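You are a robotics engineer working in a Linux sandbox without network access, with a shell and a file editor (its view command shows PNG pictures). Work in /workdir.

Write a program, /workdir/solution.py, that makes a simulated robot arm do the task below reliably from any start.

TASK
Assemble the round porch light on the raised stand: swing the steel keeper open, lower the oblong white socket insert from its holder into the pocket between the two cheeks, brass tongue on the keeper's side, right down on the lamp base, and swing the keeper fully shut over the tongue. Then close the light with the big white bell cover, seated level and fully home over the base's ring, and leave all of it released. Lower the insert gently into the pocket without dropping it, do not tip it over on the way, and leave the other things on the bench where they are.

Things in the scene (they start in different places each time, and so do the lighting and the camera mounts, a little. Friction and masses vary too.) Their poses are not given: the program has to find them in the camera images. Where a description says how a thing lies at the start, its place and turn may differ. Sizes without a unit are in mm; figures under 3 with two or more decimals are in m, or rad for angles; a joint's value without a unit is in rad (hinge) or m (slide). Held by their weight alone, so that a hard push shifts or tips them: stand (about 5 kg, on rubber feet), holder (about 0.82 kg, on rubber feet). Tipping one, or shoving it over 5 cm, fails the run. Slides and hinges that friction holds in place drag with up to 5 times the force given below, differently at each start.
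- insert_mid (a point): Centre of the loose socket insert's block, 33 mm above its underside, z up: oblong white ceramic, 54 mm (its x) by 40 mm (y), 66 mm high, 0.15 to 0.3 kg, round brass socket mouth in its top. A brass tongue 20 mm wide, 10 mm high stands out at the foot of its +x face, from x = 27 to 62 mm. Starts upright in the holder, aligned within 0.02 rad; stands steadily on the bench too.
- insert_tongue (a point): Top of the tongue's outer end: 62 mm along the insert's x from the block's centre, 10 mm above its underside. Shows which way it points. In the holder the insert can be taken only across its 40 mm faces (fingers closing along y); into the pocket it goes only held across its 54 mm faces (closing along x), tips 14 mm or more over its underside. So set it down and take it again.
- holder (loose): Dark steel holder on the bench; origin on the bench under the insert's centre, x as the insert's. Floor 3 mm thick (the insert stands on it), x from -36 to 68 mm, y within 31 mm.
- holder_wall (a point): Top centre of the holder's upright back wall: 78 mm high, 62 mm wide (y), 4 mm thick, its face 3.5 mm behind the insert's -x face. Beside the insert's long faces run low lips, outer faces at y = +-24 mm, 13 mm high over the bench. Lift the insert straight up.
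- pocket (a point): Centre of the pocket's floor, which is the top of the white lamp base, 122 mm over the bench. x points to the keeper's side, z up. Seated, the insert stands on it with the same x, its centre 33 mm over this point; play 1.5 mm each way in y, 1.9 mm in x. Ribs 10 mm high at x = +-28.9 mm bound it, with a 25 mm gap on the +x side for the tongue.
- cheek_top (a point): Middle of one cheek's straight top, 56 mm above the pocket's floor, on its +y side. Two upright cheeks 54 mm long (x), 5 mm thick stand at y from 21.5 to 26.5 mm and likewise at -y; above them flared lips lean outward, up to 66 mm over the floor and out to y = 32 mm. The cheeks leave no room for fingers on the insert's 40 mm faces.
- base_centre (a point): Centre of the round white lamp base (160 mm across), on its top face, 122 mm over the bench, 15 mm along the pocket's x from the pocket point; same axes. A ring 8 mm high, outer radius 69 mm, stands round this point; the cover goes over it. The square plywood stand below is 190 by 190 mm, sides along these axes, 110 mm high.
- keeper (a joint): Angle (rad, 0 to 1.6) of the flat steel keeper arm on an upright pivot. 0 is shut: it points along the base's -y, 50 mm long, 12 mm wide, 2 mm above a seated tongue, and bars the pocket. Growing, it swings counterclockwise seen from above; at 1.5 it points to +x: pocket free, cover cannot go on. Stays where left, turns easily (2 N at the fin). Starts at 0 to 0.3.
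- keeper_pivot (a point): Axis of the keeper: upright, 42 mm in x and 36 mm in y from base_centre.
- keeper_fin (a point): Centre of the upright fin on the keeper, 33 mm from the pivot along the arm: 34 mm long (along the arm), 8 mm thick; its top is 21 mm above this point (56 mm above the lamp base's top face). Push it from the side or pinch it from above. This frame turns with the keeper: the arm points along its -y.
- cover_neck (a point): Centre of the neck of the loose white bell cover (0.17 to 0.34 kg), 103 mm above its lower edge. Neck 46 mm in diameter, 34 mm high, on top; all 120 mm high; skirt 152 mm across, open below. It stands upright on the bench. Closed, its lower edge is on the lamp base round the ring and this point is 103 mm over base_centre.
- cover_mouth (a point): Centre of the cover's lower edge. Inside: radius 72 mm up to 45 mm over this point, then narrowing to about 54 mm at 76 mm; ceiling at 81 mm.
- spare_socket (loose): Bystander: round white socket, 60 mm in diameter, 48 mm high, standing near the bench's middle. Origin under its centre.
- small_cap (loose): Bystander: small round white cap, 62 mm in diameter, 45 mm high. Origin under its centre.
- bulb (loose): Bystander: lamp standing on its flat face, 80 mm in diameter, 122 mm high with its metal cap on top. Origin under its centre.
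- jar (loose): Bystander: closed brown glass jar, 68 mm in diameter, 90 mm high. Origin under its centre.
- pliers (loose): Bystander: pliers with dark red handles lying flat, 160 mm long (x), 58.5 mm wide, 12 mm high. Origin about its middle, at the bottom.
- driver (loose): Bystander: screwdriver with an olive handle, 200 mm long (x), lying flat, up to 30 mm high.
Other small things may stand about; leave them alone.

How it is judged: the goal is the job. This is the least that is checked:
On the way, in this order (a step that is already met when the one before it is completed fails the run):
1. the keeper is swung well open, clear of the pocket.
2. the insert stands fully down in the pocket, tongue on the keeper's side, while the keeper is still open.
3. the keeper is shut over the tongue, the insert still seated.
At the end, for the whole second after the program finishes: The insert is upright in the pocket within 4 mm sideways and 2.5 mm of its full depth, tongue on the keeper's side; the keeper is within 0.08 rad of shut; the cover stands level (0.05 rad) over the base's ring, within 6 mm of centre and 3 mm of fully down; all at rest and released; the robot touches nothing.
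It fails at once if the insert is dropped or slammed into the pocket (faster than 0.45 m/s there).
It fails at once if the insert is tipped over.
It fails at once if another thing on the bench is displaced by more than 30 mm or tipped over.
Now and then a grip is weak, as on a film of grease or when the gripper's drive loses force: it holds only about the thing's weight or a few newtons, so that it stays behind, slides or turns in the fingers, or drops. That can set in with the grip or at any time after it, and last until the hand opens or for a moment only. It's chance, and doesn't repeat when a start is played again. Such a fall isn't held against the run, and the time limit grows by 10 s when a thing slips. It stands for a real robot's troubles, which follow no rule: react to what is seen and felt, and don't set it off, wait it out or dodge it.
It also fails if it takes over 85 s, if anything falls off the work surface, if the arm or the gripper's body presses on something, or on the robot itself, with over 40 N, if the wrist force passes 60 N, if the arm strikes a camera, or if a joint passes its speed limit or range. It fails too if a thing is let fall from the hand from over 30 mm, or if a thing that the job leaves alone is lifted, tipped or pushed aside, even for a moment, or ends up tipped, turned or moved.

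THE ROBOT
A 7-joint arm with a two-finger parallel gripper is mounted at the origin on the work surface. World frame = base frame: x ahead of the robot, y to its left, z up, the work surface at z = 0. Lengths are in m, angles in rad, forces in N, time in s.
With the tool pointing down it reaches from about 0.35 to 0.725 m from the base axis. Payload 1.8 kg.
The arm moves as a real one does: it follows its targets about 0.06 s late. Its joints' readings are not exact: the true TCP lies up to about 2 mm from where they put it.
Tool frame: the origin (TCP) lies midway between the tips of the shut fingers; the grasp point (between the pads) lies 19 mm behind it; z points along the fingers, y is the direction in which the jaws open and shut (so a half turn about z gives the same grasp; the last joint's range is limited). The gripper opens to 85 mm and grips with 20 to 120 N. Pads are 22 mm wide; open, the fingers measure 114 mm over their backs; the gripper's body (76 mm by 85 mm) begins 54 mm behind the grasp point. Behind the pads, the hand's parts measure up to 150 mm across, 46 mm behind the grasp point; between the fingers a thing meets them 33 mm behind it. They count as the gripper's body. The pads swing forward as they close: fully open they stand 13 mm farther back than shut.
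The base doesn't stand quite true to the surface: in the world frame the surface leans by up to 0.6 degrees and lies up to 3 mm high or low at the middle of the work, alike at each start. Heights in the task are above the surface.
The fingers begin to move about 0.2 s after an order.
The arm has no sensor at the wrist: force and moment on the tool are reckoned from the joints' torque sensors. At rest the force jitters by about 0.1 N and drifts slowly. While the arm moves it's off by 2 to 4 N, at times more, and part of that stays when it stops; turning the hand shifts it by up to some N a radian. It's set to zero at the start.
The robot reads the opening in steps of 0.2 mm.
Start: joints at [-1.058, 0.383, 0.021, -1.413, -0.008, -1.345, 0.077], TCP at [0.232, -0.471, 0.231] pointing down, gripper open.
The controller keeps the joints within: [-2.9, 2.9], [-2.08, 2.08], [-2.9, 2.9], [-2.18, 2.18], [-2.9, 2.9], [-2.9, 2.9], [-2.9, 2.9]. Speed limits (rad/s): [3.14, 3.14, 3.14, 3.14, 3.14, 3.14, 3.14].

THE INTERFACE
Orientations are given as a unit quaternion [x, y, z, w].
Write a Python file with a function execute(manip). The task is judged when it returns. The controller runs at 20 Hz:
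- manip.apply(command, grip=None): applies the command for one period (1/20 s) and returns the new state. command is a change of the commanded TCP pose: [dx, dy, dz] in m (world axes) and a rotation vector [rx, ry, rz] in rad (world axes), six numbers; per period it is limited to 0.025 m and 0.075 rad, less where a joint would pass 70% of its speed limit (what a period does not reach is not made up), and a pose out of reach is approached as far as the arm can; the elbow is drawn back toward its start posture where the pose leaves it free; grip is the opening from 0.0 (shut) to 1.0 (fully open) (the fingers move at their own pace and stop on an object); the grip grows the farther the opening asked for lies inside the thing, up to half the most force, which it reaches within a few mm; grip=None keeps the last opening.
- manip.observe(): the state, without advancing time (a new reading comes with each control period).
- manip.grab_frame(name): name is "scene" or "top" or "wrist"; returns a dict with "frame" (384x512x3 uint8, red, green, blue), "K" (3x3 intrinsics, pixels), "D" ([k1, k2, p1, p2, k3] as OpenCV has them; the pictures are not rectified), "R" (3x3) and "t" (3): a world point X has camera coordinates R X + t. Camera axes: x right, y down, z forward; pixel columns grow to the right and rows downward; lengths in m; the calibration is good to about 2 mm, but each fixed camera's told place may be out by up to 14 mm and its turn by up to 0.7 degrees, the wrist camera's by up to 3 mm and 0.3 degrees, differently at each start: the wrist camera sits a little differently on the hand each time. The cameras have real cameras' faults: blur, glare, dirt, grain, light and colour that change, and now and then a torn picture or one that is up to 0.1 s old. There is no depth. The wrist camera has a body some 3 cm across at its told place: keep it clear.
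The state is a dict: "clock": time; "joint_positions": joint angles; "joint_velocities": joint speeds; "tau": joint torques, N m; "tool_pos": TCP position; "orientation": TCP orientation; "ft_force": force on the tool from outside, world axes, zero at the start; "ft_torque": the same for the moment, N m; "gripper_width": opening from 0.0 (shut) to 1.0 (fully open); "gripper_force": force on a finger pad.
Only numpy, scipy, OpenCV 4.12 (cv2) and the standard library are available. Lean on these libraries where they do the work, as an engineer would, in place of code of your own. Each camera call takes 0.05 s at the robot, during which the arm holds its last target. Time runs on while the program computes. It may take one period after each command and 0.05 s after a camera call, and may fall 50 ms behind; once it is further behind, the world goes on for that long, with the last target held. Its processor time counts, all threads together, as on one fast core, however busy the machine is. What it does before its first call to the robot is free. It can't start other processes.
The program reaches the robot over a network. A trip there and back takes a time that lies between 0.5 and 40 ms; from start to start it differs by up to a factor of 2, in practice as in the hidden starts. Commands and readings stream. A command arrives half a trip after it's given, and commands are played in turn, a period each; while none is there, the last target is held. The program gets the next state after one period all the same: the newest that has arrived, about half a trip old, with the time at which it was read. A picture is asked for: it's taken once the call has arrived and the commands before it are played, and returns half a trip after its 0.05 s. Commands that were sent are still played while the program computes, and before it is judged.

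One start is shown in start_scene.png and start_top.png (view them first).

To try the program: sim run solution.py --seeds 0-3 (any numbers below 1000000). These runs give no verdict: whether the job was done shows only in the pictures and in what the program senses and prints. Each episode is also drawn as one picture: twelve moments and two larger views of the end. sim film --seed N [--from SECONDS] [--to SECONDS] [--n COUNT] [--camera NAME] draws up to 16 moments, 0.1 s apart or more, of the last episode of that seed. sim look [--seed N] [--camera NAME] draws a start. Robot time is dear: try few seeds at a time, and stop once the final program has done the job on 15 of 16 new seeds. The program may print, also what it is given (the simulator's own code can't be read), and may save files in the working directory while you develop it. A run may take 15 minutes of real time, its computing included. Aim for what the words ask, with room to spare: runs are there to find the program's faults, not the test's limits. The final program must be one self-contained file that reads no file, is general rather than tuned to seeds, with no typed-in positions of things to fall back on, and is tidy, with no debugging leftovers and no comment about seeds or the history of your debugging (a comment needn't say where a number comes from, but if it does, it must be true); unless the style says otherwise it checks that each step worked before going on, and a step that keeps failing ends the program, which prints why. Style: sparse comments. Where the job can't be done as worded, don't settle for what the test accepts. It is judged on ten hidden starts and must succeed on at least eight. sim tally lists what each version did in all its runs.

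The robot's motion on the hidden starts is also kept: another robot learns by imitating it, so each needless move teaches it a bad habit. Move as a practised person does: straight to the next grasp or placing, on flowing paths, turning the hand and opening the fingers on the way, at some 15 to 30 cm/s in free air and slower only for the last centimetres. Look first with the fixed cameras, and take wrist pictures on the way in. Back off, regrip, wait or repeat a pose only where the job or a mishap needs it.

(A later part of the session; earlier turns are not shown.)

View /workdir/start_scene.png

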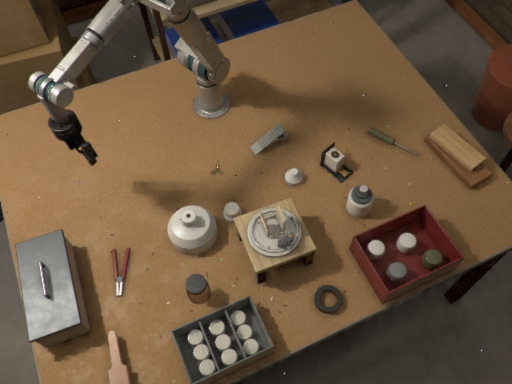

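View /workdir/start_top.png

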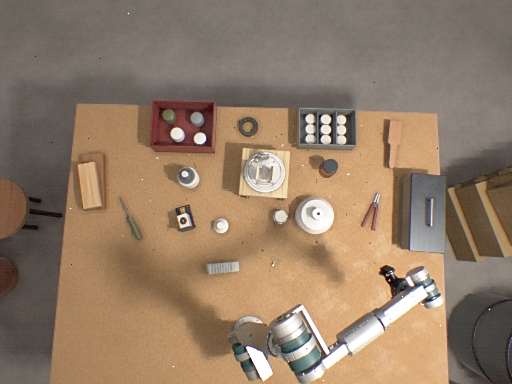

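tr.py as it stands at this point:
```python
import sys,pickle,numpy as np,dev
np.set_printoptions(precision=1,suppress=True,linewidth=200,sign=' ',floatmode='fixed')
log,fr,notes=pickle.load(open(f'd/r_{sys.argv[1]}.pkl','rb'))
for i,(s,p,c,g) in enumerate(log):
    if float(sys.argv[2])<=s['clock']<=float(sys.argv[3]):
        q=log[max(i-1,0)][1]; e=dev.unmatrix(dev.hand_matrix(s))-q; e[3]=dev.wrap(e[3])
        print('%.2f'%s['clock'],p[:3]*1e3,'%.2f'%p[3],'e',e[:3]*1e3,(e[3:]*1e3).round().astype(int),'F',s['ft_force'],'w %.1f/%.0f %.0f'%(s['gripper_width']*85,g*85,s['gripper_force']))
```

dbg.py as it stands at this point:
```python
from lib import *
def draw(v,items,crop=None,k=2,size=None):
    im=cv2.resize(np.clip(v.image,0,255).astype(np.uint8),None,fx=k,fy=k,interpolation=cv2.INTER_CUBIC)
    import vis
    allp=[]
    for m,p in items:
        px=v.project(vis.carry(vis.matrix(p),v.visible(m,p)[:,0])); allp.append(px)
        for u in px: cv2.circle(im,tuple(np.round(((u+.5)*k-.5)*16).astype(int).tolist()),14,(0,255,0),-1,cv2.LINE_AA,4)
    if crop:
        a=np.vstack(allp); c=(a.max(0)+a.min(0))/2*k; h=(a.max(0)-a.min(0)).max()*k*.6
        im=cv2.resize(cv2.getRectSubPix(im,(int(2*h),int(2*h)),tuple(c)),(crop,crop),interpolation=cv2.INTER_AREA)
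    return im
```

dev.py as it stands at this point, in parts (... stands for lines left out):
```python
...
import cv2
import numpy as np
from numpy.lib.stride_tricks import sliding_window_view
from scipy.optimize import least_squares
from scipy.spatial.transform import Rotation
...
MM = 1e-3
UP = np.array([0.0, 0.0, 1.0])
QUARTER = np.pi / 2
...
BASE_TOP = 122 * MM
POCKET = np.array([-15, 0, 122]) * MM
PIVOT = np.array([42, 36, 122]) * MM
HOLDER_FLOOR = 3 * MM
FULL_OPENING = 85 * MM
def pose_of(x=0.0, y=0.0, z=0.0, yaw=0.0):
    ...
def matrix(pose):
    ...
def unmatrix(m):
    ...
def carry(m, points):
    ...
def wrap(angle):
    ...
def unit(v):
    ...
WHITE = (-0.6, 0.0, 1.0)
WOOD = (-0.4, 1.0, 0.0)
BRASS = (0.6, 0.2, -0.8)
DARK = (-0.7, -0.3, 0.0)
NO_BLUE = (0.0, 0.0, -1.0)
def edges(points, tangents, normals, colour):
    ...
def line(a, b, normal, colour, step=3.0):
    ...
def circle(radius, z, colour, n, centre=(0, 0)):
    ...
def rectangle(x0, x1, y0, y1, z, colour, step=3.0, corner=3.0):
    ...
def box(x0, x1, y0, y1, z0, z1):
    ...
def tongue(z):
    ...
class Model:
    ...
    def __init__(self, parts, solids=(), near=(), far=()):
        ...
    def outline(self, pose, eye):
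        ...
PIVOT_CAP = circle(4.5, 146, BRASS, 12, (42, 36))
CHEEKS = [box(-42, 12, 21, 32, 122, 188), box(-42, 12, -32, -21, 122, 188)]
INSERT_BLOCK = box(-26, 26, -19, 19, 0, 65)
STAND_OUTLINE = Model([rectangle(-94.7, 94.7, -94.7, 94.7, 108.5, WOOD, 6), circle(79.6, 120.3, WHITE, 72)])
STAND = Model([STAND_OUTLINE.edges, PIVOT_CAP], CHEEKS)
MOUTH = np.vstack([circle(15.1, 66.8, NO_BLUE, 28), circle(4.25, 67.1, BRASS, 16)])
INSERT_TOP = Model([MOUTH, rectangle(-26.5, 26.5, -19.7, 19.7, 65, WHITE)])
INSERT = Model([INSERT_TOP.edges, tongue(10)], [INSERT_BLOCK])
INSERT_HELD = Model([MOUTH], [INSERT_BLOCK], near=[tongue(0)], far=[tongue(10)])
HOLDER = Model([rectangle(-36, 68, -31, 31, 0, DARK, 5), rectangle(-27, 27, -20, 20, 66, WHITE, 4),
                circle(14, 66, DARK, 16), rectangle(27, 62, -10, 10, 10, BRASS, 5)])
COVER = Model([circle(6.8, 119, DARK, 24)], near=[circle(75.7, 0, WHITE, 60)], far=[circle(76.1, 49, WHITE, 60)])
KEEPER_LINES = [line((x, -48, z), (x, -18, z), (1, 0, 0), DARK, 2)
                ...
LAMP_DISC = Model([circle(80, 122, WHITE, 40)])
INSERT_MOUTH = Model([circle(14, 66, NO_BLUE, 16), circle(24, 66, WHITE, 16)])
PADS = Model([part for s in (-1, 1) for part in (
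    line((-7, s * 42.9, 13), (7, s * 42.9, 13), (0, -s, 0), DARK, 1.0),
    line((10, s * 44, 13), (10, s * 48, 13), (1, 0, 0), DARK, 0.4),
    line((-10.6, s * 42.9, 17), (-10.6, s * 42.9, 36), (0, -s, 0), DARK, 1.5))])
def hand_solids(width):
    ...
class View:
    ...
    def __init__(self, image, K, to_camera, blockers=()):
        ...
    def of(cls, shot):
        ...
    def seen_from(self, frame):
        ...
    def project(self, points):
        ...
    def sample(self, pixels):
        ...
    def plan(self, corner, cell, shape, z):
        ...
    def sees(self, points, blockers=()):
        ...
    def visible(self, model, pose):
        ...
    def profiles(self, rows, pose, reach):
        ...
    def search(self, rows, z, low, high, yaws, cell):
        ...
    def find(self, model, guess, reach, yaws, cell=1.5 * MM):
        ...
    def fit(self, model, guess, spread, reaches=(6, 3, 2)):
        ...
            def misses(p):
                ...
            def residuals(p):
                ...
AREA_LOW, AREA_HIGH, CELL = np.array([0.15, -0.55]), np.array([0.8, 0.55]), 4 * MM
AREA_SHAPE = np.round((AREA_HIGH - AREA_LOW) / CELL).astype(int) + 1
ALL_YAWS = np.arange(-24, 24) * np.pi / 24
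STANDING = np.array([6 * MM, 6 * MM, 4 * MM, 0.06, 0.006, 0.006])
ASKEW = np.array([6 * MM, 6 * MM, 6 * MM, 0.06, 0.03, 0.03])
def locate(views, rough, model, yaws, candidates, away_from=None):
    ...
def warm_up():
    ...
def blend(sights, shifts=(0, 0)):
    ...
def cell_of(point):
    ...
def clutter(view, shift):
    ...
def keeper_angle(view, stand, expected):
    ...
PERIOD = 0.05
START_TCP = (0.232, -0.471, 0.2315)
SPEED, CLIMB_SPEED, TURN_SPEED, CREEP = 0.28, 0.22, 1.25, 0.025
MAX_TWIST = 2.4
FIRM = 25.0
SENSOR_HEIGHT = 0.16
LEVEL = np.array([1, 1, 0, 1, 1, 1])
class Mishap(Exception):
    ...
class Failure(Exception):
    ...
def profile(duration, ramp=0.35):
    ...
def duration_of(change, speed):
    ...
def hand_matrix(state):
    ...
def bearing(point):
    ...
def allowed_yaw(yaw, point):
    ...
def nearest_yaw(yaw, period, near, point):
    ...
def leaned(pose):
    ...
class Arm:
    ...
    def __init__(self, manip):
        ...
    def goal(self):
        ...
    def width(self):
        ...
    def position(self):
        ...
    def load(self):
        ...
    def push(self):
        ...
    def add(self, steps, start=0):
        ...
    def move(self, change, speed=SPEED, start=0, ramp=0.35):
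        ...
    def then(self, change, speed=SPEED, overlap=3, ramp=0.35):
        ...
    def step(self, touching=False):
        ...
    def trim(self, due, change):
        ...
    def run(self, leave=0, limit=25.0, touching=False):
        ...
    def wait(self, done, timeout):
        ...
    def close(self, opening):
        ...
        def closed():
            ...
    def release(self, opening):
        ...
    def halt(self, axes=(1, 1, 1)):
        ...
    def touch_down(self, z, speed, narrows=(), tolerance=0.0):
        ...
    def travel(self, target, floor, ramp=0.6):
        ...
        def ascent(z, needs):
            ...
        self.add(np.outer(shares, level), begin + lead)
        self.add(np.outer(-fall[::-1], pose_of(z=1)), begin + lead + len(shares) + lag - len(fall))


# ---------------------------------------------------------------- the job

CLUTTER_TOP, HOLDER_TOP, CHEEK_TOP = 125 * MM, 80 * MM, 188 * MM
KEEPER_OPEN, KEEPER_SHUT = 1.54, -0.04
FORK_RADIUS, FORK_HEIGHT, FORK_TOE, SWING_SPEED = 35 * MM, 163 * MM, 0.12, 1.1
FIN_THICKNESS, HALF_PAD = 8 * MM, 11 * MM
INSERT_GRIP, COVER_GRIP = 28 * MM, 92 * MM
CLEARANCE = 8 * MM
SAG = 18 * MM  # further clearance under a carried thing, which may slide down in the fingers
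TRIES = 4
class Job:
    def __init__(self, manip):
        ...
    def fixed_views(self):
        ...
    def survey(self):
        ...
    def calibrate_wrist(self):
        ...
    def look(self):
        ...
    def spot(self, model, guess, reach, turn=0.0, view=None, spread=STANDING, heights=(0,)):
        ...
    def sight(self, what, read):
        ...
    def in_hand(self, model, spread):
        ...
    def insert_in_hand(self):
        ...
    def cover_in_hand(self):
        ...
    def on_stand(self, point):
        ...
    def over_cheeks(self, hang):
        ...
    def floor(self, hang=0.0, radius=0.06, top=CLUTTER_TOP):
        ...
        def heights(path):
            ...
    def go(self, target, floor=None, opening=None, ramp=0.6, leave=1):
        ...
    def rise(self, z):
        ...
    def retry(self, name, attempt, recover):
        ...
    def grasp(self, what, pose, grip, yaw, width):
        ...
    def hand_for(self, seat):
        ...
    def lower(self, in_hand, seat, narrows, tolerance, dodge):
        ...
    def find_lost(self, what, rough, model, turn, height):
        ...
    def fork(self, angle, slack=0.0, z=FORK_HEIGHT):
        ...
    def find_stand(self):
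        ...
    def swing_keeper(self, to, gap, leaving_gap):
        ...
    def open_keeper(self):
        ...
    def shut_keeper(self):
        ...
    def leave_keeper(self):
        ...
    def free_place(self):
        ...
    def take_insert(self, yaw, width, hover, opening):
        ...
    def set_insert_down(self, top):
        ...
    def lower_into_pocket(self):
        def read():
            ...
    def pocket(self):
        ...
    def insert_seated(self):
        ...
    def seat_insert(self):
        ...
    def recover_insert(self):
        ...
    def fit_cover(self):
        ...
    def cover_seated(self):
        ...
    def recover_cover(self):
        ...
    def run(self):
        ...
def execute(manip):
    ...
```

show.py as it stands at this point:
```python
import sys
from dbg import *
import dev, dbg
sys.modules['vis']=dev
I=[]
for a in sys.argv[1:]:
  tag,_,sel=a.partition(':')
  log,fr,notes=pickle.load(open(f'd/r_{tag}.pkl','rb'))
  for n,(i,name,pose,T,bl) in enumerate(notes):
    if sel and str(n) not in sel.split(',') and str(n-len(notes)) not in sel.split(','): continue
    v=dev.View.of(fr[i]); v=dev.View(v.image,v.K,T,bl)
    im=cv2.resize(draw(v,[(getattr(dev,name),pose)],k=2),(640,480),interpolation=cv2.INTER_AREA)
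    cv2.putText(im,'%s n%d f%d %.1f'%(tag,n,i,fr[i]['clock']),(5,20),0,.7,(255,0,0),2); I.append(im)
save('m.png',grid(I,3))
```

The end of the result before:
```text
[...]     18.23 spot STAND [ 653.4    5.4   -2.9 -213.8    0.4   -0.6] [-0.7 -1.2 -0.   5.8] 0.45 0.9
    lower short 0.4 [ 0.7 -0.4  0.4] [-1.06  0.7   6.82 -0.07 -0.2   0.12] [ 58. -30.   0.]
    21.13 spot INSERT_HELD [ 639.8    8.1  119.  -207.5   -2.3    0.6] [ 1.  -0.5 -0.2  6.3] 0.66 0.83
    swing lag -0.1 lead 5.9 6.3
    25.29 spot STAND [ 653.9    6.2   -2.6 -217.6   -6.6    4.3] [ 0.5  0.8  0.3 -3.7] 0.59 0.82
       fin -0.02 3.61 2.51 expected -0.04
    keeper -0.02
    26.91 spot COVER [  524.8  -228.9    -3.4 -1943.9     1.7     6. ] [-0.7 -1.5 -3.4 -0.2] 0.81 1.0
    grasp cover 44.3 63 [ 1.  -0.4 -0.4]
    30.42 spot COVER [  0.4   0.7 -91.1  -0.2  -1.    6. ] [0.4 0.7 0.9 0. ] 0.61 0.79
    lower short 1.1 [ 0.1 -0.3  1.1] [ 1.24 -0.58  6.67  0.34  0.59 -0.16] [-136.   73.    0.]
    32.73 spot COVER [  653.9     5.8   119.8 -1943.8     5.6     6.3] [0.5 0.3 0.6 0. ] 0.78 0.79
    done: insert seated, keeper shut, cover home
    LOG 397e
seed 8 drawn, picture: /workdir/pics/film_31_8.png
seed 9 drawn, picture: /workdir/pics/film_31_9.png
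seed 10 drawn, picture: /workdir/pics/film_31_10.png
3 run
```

```bash
cd /workdir && sed -i 's/KEEPER_OPEN, KEEPER_SHUT = 1.54/KEEPER_OPEN, KEEPER_SHUT = 1.56/' dev.py && python3 - <<'E'
import pickle
for t in ('9de5','060d','397e'):
    log,fr,n=pickle.load(open(f'/workdir/d/r_{t}.pkl','rb')); c=[l[0]['clock'] for l in log]
    print(c[0],[(round(a,2),round(b-a,2)) for a,b in zip(c,c[1:]) if b-a>0.09])
E
cat > inj_a.txt <<'E'

# fault injection: things stay behind on the first try of each grip; the next close feels weak
_close=Arm.close; _n=[0]; _step=Arm.step
def close(self,opening):
    _n[0]+=1
    if _n[0] in (1,4,6):
        _close(self,opening+12*MM); self._fake=(self.pose[2],opening); print('INJECT stay'); return 60
    f=_close(self,opening)
    return 3 if _n[0]==2 else f
def step(self,touching=False):
    fk=getattr(self,'_fake',None)
    if fk and self.pose[2]>fk[0]+0.03: self.opening=fk[1]; self._fake=None
    _step(self,touching)
Arm.close=close; Arm.step=step
E
cat > inj_b.txt <<'E'

# fault injection: things hang lower in the hand than believed
_grasp=Job.grasp
def grasp(self,what,pose,grip,yaw,width):
    extra=(20 if what=='insert' else 14)*MM
    _grasp(self,what,pose,grip+extra,yaw,width); self.held[2]+=extra
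Job.grasp=grasp
_lower=Job.lower
def lower(self,in_hand,seat,*a):
    self.held=self.held+pose_of(z=6*MM); _lower(self,in_hand,seat,*a)
Job.lower=lower
E
cat dev.py logger.txt inj_a.txt > inj_a.py; cat dev.py logger.txt inj_b.txt > inj_b.py; sim run inj_a.py --seeds 11 | tee -a runs.txt;  sim run inj_b.py --seeds 12 | tee -a runs.txt
```

```text
0.9167 [(3.77, 0.11), (6.78, 0.1), (8.38, 0.11), (11.48, 0.1), (14.33, 0.11), (17.89, 0.1), (20.84, 0.11), (25.25, 0.1), (27.35, 0.11), (31.26, 0.1)]
0.85 [(3.45, 0.11), (6.51, 0.1), (8.31, 0.11), (11.37, 0.1), (14.12, 0.11), (17.27, 0.1), (20.18, 0.11), (24.33, 0.1), (26.23, 0.11), (29.99, 0.1)]
0.725 [(3.58, 0.11), (6.93, 0.11), (9.14, 0.12), (12.21, 0.11), (15.02, 0.11), (18.23, 0.11), (21.13, 0.11), (25.29, 0.12), (26.91, 0.11), (30.42, 0.11)]
seed 11: ran (44.7 s, 0.25 s of it while the program computed)
  peaks (forces smoothed over 0.04 s; joint_speed as a share of its limit): {'wrist_N': 11.17, 'joint_speed': 0.41}
  printed:
    pads [-1.9 -2.2 -0.4 -1.8  0.  -0.2] 1.0 [ 75.3  -0.6 143.7]
    2.97 spot STAND_OUTLINE [ 616.   -48.8   -2.3 -283.6   -3.9    3.9] [ 13.1   9.9  -2.3 -21.8] 0.55 0.93
       fin 0.1 2.13 1.75 expected 0.15
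    place [0.646 0.154] 0.08150079 False
    swing lag 2.2 lead 21.1 2.7
    6.17 spot STAND [ 615.8  -48.    -2.5 -285.2   -1.6   -2. ] [-0.2  0.8 -0.2 -1.6] 0.42 0.76
       fin 1.49 3.54 2.34 expected 1.51
    keeper 1.49
    7.89 spot INSERT [507.2 214.9   0.6 248.5  -4.2  -0.2] [  3.    1.5   0.6 -13.3] 0.72 0.96
    INJECT stay
    grasp insert 42.0 60 [-1.4 -0.9 -1. ]
    seating the insert: it slipped out of the fingers
    10.95 spot INSERT [507.6 214.9  -0.1 248.9 -12.5  -0.7] [  1.1   1.2   2.2 -12.9] 0.72 0.98
    11.71 spot INSERT [507.3 214.9   0.5 247.9  -5.3   0.5] [-0.3  0.   0.5 -1. ] 0.73 0.96
    grasp insert 39.2 3 [-0.2 -0.3 -0.2]
    the grip on the insert is weak
    grasp insert 39.2 62 [-0.7 -0.4 -0.5]
    15.53 spot INSERT_HELD [ -0.3   0.  -27.5  -1.3  12.9  -1.7] [-0.3  0.   0.5 -1.3] 0.69 0.94
    set down 0.1
    18.38 spot INSERT [ 646.3  151.7   -1.8 -262.9    4.6   -2.9] [ 0.6 -2.4  0.7 20.7] 0.7 0.89
    INJECT stay
    grasp insert 56.0 60 [-0.8  1.3 -1.9]
    seating the insert: it slipped out of the fingers
    20.99 spot INSERT [ 644.4  152.5   -2.1 -265.3    3.    -1.7] [-1.  -1.2  0.1 -3.5] 0.71 0.97
    22.00 spot INSERT [ 644.5  152.1   -2.  -262.     4.2   -1.7] [ 0.1 -0.4  0.1  3.3] 0.71 0.9
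    grasp insert 53.0 65 [-0.   0.1 -0.8]
    25.02 spot INSERT_HELD [  -0.5   -0.2  -27.3 1569.7    4.6    3.6] [-0.5 -0.2  0.7 -1.1] 0.69 0.94
    25.02 spot STAND [ 614.8  -49.2   -3.4 -282.9    4.4   -1.7] [-1.2 -0.4 -1.1  0.7] 0.51 1.0
    lower short 0.8 [ 0.5 -0.1  0.8] [-1.82  0.87  8.63  0.15  0.49 -0.05] [-17.  -1.   0.]
    27.82 spot INSERT_HELD [ 602.2  -44.9  118.8 -288.     2.4    0.3] [ 1.2  0.1  0.1 -5.1] 0.7 0.78
    swing lag 0.8 lead 6.4 5.1
    32.03 spot STAND [ 615.3  -49.1   -2.6 -284.2    0.1    0. ] [ 0.6  0.1  0.8 -1.4] 0.6 0.89
       fin -0.03 3.22 1.96 expected -0.02
    keeper -0.03
    33.75 spot COVER [  410.   -256.7    -3.3 -2014.      2.1     0.6] [ 0.   0.3 -3.3 -0.3] 0.83 0.98
    INJECT stay
    grasp cover 47.9 60 [ 0. -0. -1.]
    fitting the cover: it slipped out of the fingers
    36.46 spot COVER [ 409.3 -256.    -4.7   -0.    -0.2    1.4] [ 0.4  1.8 -1.3 -0. ] 0.83 1.0
    37.32 spot COVER [  409.4  -256.2    -4.  -2013.7     1.9    -0.1] [ 0.1 -0.2  0.7  0. ] 0.85 0.95
    grasp cover 44.3 63 [-0.  -0.1 -0.2]
    40.83 spot COVER [  0.5   0.  -91.3   0.   -2.6  -0.9] [ 0.5  0.   0.7 -0. ] 0.63 0.82
    lower short 1.3 [-0.2  0.4  1.3] [-1.5   0.76  6.08  0.23  0.51  0.03] [-22.   6.   0.]
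    43.34 spot COVER [  615.8   -47.8   119.4 -2013.8     5.3    -0.8] [ 0.5  1.3  0.8 -0.1] 0.77 0.76
    done: insert seated, keeper shut, cover home
    LOG 9bdc
seed 11 drawn, picture: /workdir/pics/film_32_11.png
1 run
seed 12: ran (35.13 s, 0.47 s of it while the program computed)
  peaks (forces smoothed over 0.04 s; joint_speed as a share of its limit): {'wrist_N': 11.59, 'joint_speed': 0.49}
  printed:
    pads [ 1.5 -0.5  2.3  0.4 -0.   0. ] 0.9864864864864865 [ 75.3  -0.3 143.7]
    3.68 spot STAND_OUTLINE [ 664.1   50.7   -2.4 -197.    -8.     5.9] [-5.7  0.5 -2.4 -0.7] 0.64 0.99
       fin 0.12 3.97 2.46 expected 0.15
    place [ 0.55  -0.166] 0.081513196 True
    swing lag 2.9 lead 8.8 1.4
    6.79 spot STAND [ 663.9   52.2   -2.4 -200.7   -3.3    5.2] [-0.2  1.4 -0.1 -3.7] 0.44 0.92
       fin 1.54 3.07 2.24 expected 1.5
    keeper 1.54
    9.19 spot INSERT [ 457.  -352.     0.5  420.9   -7.1    1.6] [ 3.3 -3.4  0.5 28.2] 0.73 0.96
    grasp insert 38.3 66 [-0.1 -0.2 -0. ]
    12.65 spot INSERT_HELD [ -1.3   0.  -49.    0.6  11.1   0.5] [ -1.3   0.  -21.    0.6] 0.59 0.89
    set down -0.7
    15.15 spot INSERT [ 548.2 -168.5   -2.6 -189.1    1.8   -0.2] [-0.5 -2.7 -0.   7.9] 0.68 0.93
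    grasp insert 52.2 70 [-0.2 -1.2 -1.9]
    18.16 spot INSERT_HELD [  -2.     0.1  -46.1 1571.    -2.3    8. ] [ -2.    0.1 -18.1   0.2] 0.7 0.95
    18.16 spot STAND [ 663.7   49.6   -3.2 -196.1   -4.2   -0. ] [-0.4 -1.2 -0.8  0.9] 0.5 0.99
    lower short 7.4 [ 0.6 -1.2  7.4] [ 2.68  1.14  8.5  -0.07  0.51  0.42] [-124.  -35.    0.]
    20.46 spot INSERT_HELD [  -2.7    0.1  -46.1 1572.3   -1.9   15.8] [-0.6 -0.  -6.1  1.3] 0.65 0.91
    it has shifted in the fingers
    21.22 spot INSERT_HELD [ 648.9   51.2  119.1 -200.1   -2.1    0.4] [ 0.4 -1.4  0.3 -4. ] 0.67 0.79
    swing lag 0.6 lead 3.7 5.1
    25.47 spot STAND [ 663.8   50.4   -2.4 -198.7   -8.9    4.2] [ 0.1  0.9  0.8 -2.6] 0.58 0.93
       fin 0.04 3.23 2.83 expected -0.03
    keeper 0.04
    27.52 spot COVER [  418.    350.6    -3.2 -1706.7     0.6     6.2] [-3.5  0.4 -3.2  0.1] 0.81 1.0
    grasp cover 44.3 33 [ 0.3 -0.3  0.1]
    31.18 spot COVER [   0.4    0.8 -105.6    0.1   -2.6    6.5] [  0.4   0.8 -13.6   0. ] 0.64 0.88
    lower short 7.8 [0.3 0.6 7.8] [-1.31 -1.02  6.02  0.21 -0.43 -0.37] [127.  79.  -0.]
    32.98 spot COVER [  -0.3    0.5 -105.7    0.1    2.2    4.4] [-0.7 -0.3 -6.1 -0. ] 0.62 0.74
    it has shifted in the fingers
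    33.78 spot COVER [  663.1    51.6   121.7 -1706.7     5.4     7.6] [-0.2  1.9  2.8 -0. ] 0.75 0.78
    done: insert seated, keeper shut, cover home
    LOG 9c39
seed 12 drawn, picture: /workdir/pics/film_33_12.png
1 run
```

```bash
cd /workdir && cat t9.py; python3 tr.py 9c39 24.5 25.6; cat > t12.py <<'E'
import sys
from dbg import *
import dev
from dev import *
I=[]
for tag in sys.argv[1:]:
    log,fr,notes=pickle.load(open(f'd/r_{tag}.pkl','rb'))
    i,name,pose,T,bl=[n for n in notes if n[1]=='STAND'][-1]
    v=View.of(fr[i]); v=View(v.image,v.K,T,bl); a=keeper_angle(v,pose,-0.03)
    k=5; im=cv2.resize(cv2.undistort(fr[i]['frame'],v.K,np.array(fr[i]['D'])),None,fx=k,fy=k,interpolation=cv2.INTER_CUBIC)
    for rows in KEEPER_LINES:
        P=v.project(carry(matrix(pose),rows[:,0]@Rotation.from_euler('z',0).as_matrix().T+PIVOT))
        for p in P[::2]: cv2.circle(im,tuple(((p+.5)*k).astype(int).tolist()),2,(255,0,0),-1)
    c=((v.project(carry(matrix(pose),PIVOT+[0,-.03,.035]))+.5)*k).astype(int)
    im=np.pad(im,((300,300),(300,300),(0,0)))[c[1]:c[1]+600,c[0]:c[0]+600].copy(); cv2.putText(im,f'{tag} {a:.2f}',(5,25),0,.8,(0,255,0),2); I.append(im)
save('m.png',grid(I,3))
E
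python3 t12.py 9c39 9bdc 397e 060d b162 3355
```

View /workdir/m.png

```text
from dbg import *
import dev,sys,glob
from dev import *
sys.modules['vis']=dev
np.set_printoptions(precision=2,suppress=True,linewidth=170)
I=[]
for fn in sorted(glob.glob('d/r_*.pkl')):
    log,fr,notes=pickle.load(open(fn,'rb'))
    for i,name,pose,T,bl in notes:
        if not name.startswith('STAND') or len(bl)>1: continue
        v=View.of(fr[i]); v=View(v.image,v.K,T,bl); s,q=v.fit(STAND,pose,STANDING)
        a=keeper_angle(v,s,9)
        c=v.project(carry(matrix(s),carry(matrix(pose_of(*PIVOT,.75)),[0,-.022,.04])))
        k=4; im=cv2.resize(cv2.getRectSubPix(v.image,(130,130),tuple(c)),None,fx=k,fy=k,interpolation=cv2.INTER_CUBIC); im=np.clip(im*230/np.percentile(im,97),0,255).astype(np.uint8)
        for u in v.project(carry(matrix(s)@matrix(pose_of(*PIVOT,a)),np.vstack(KEEPER_LINES)[::2,0])): cv2.circle(im,np.round((u-c+65)*k-.5).astype(int).tolist(),1,(0,255,0),-1)
        cv2.putText(im,'%s %.2f z%.1f'%(fn[4:8],a,s[2]*1e3),(5,20),0,.7,(255,0,0),2); I.append(cv2.resize(im,(380,380),interpolation=cv2.INTER_AREA))
save('m.png',grid(I[-25:],5))
24.52 [ 704.8   41.2  160.0] -1.61 e [ 3.3  7.6 -2.1] [  5   6  11] F [ 4.8  1.8 -0.2] w 14.1/14 3
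24.57 [ 703.5   41.6  160.0] -1.67 e [ 3.1  7.4 -2.1] [  5   6  10] F [ 2.9  1.8 -1.6] w 14.1/14 3
24.62 [ 702.2   42.1  160.0] -1.72 e [ 2.9  7.2 -2.0] [ 8  6  9] F [ 3.8  1.8 -0.3] w 14.1/14 2
24.67 [ 700.9   42.6  160.0] -1.78 e [ 2.9  7.1 -2.0] [ 17   5   9] F [ 3.3  1.1  1.0] w 14.1/14 2
24.72 [ 699.7   43.1  160.0] -1.83 e [ 2.8  7.0 -1.9] [ 18   6   9] F [ 3.5  1.7  0.9] w 14.1/14 2
24.77 [ 698.8   43.5  160.0] -1.87 e [ 3.5  6.8 -1.8] [ 20   6  11] F [ 5.1  2.0 -1.2] w 14.1/14 3
24.82 [ 698.2   43.8  160.0] -1.90 e [ 4.7  6.5 -1.6] [ 21   6  14] F [ 6.8  1.7 -2.0] w 14.1/14 4
24.87 [ 697.9   44.0  160.0] -1.92 e [ 5.4  6.3 -1.5] [ 21   7  16] F [ 9.3  1.4 -2.4] w 14.1/14 5
24.92 [ 697.8   44.1  160.0] -1.93 e [ 5.9  6.3 -1.5] [ 19   8  17] F [ 9.9  1.3 -3.5] w 14.1/14 5
24.97 [ 698.0   44.0  160.0] -1.93 e [ 6.1  6.2 -1.5] [ 16   9  17] F [10.5  3.4 -4.4] w 14.1/20 5
25.02 [ 698.8   43.8  160.4] -1.93 e [ 5.9  6.3 -1.5] [ 13  10  16] F [10.1  2.0 -4.4] w 14.1/20 5
25.07 [ 700.1   43.5  162.0] -1.93 e [ 5.2  6.5 -1.7] [ 12  10  14] F [ 8.8  1.9 -6.5] w 14.1/20 5
25.12 [ 701.7   43.1  165.8] -1.93 e [ 3.9  6.9 -3.1] [ 12   9   9] F [ 7.1  1.7 -9.2] w 14.1/20 4
25.17 [ 702.9   42.8  172.1] -1.93 e [ 0.1  7.7 -5.0] [ 9  8 -3] F [-1.4  2.3 -4.7] w 19.2/20 1
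25.22 [ 703.5   42.7  180.3] -1.93 e [-1.4  6.3 -4.8] [ 9  2 -6] F [-2.1  1.3 -0.5] w 20.0/20 0
25.27 [ 703.6   42.7  188.4] -1.93 e [-1.6  4.9 -5.0] [ 9 -2 -6] F [-0.9  1.4  0.9] w 20.0/20 0
25.32 [ 703.6   42.7  194.9] -1.93 e [-0.8  4.9 -6.7] [ 8  0 -6] F [-2.2  0.8 -0.1] w 20.0/20 0
25.37 [ 703.6   42.7  198.8] -1.93 e [-1.0  4.4 -7.5] [ 7  0 -8] F [-1.3  2.5 -1.0] w 20.0/20 0
25.42 [ 703.6   42.7  200.5] -1.93 e [-0.8  3.3 -7.0] [ 6 -2 -7] F [-0.8  1.1 -0.9] w 20.0/20 0
25.47 [ 703.6   42.7  201.0] -1.93 e [-0.6  3.0 -5.9] [ 4 -1 -7] F [-1.2  1.6  0.6] w 20.0/20 0
25.57 [ 703.5   42.8  201.0] -1.93 e [-0.3  1.8 -4.0] [ 2 -1 -5] F [-1.5  3.4  0.8] w 20.0/20 0
   fin 0.04 3.23 2.83 expected -0.03
   fin -0.03 3.22 1.96 expected -0.03
   fin -0.02 3.61 2.51 expected -0.03
   fin -0.03 3.62 2.54 expected -0.03
   fin 0.02 3.46 2.32 expected -0.03
   fin 0.01 3.92 1.57 expected -0.03
```

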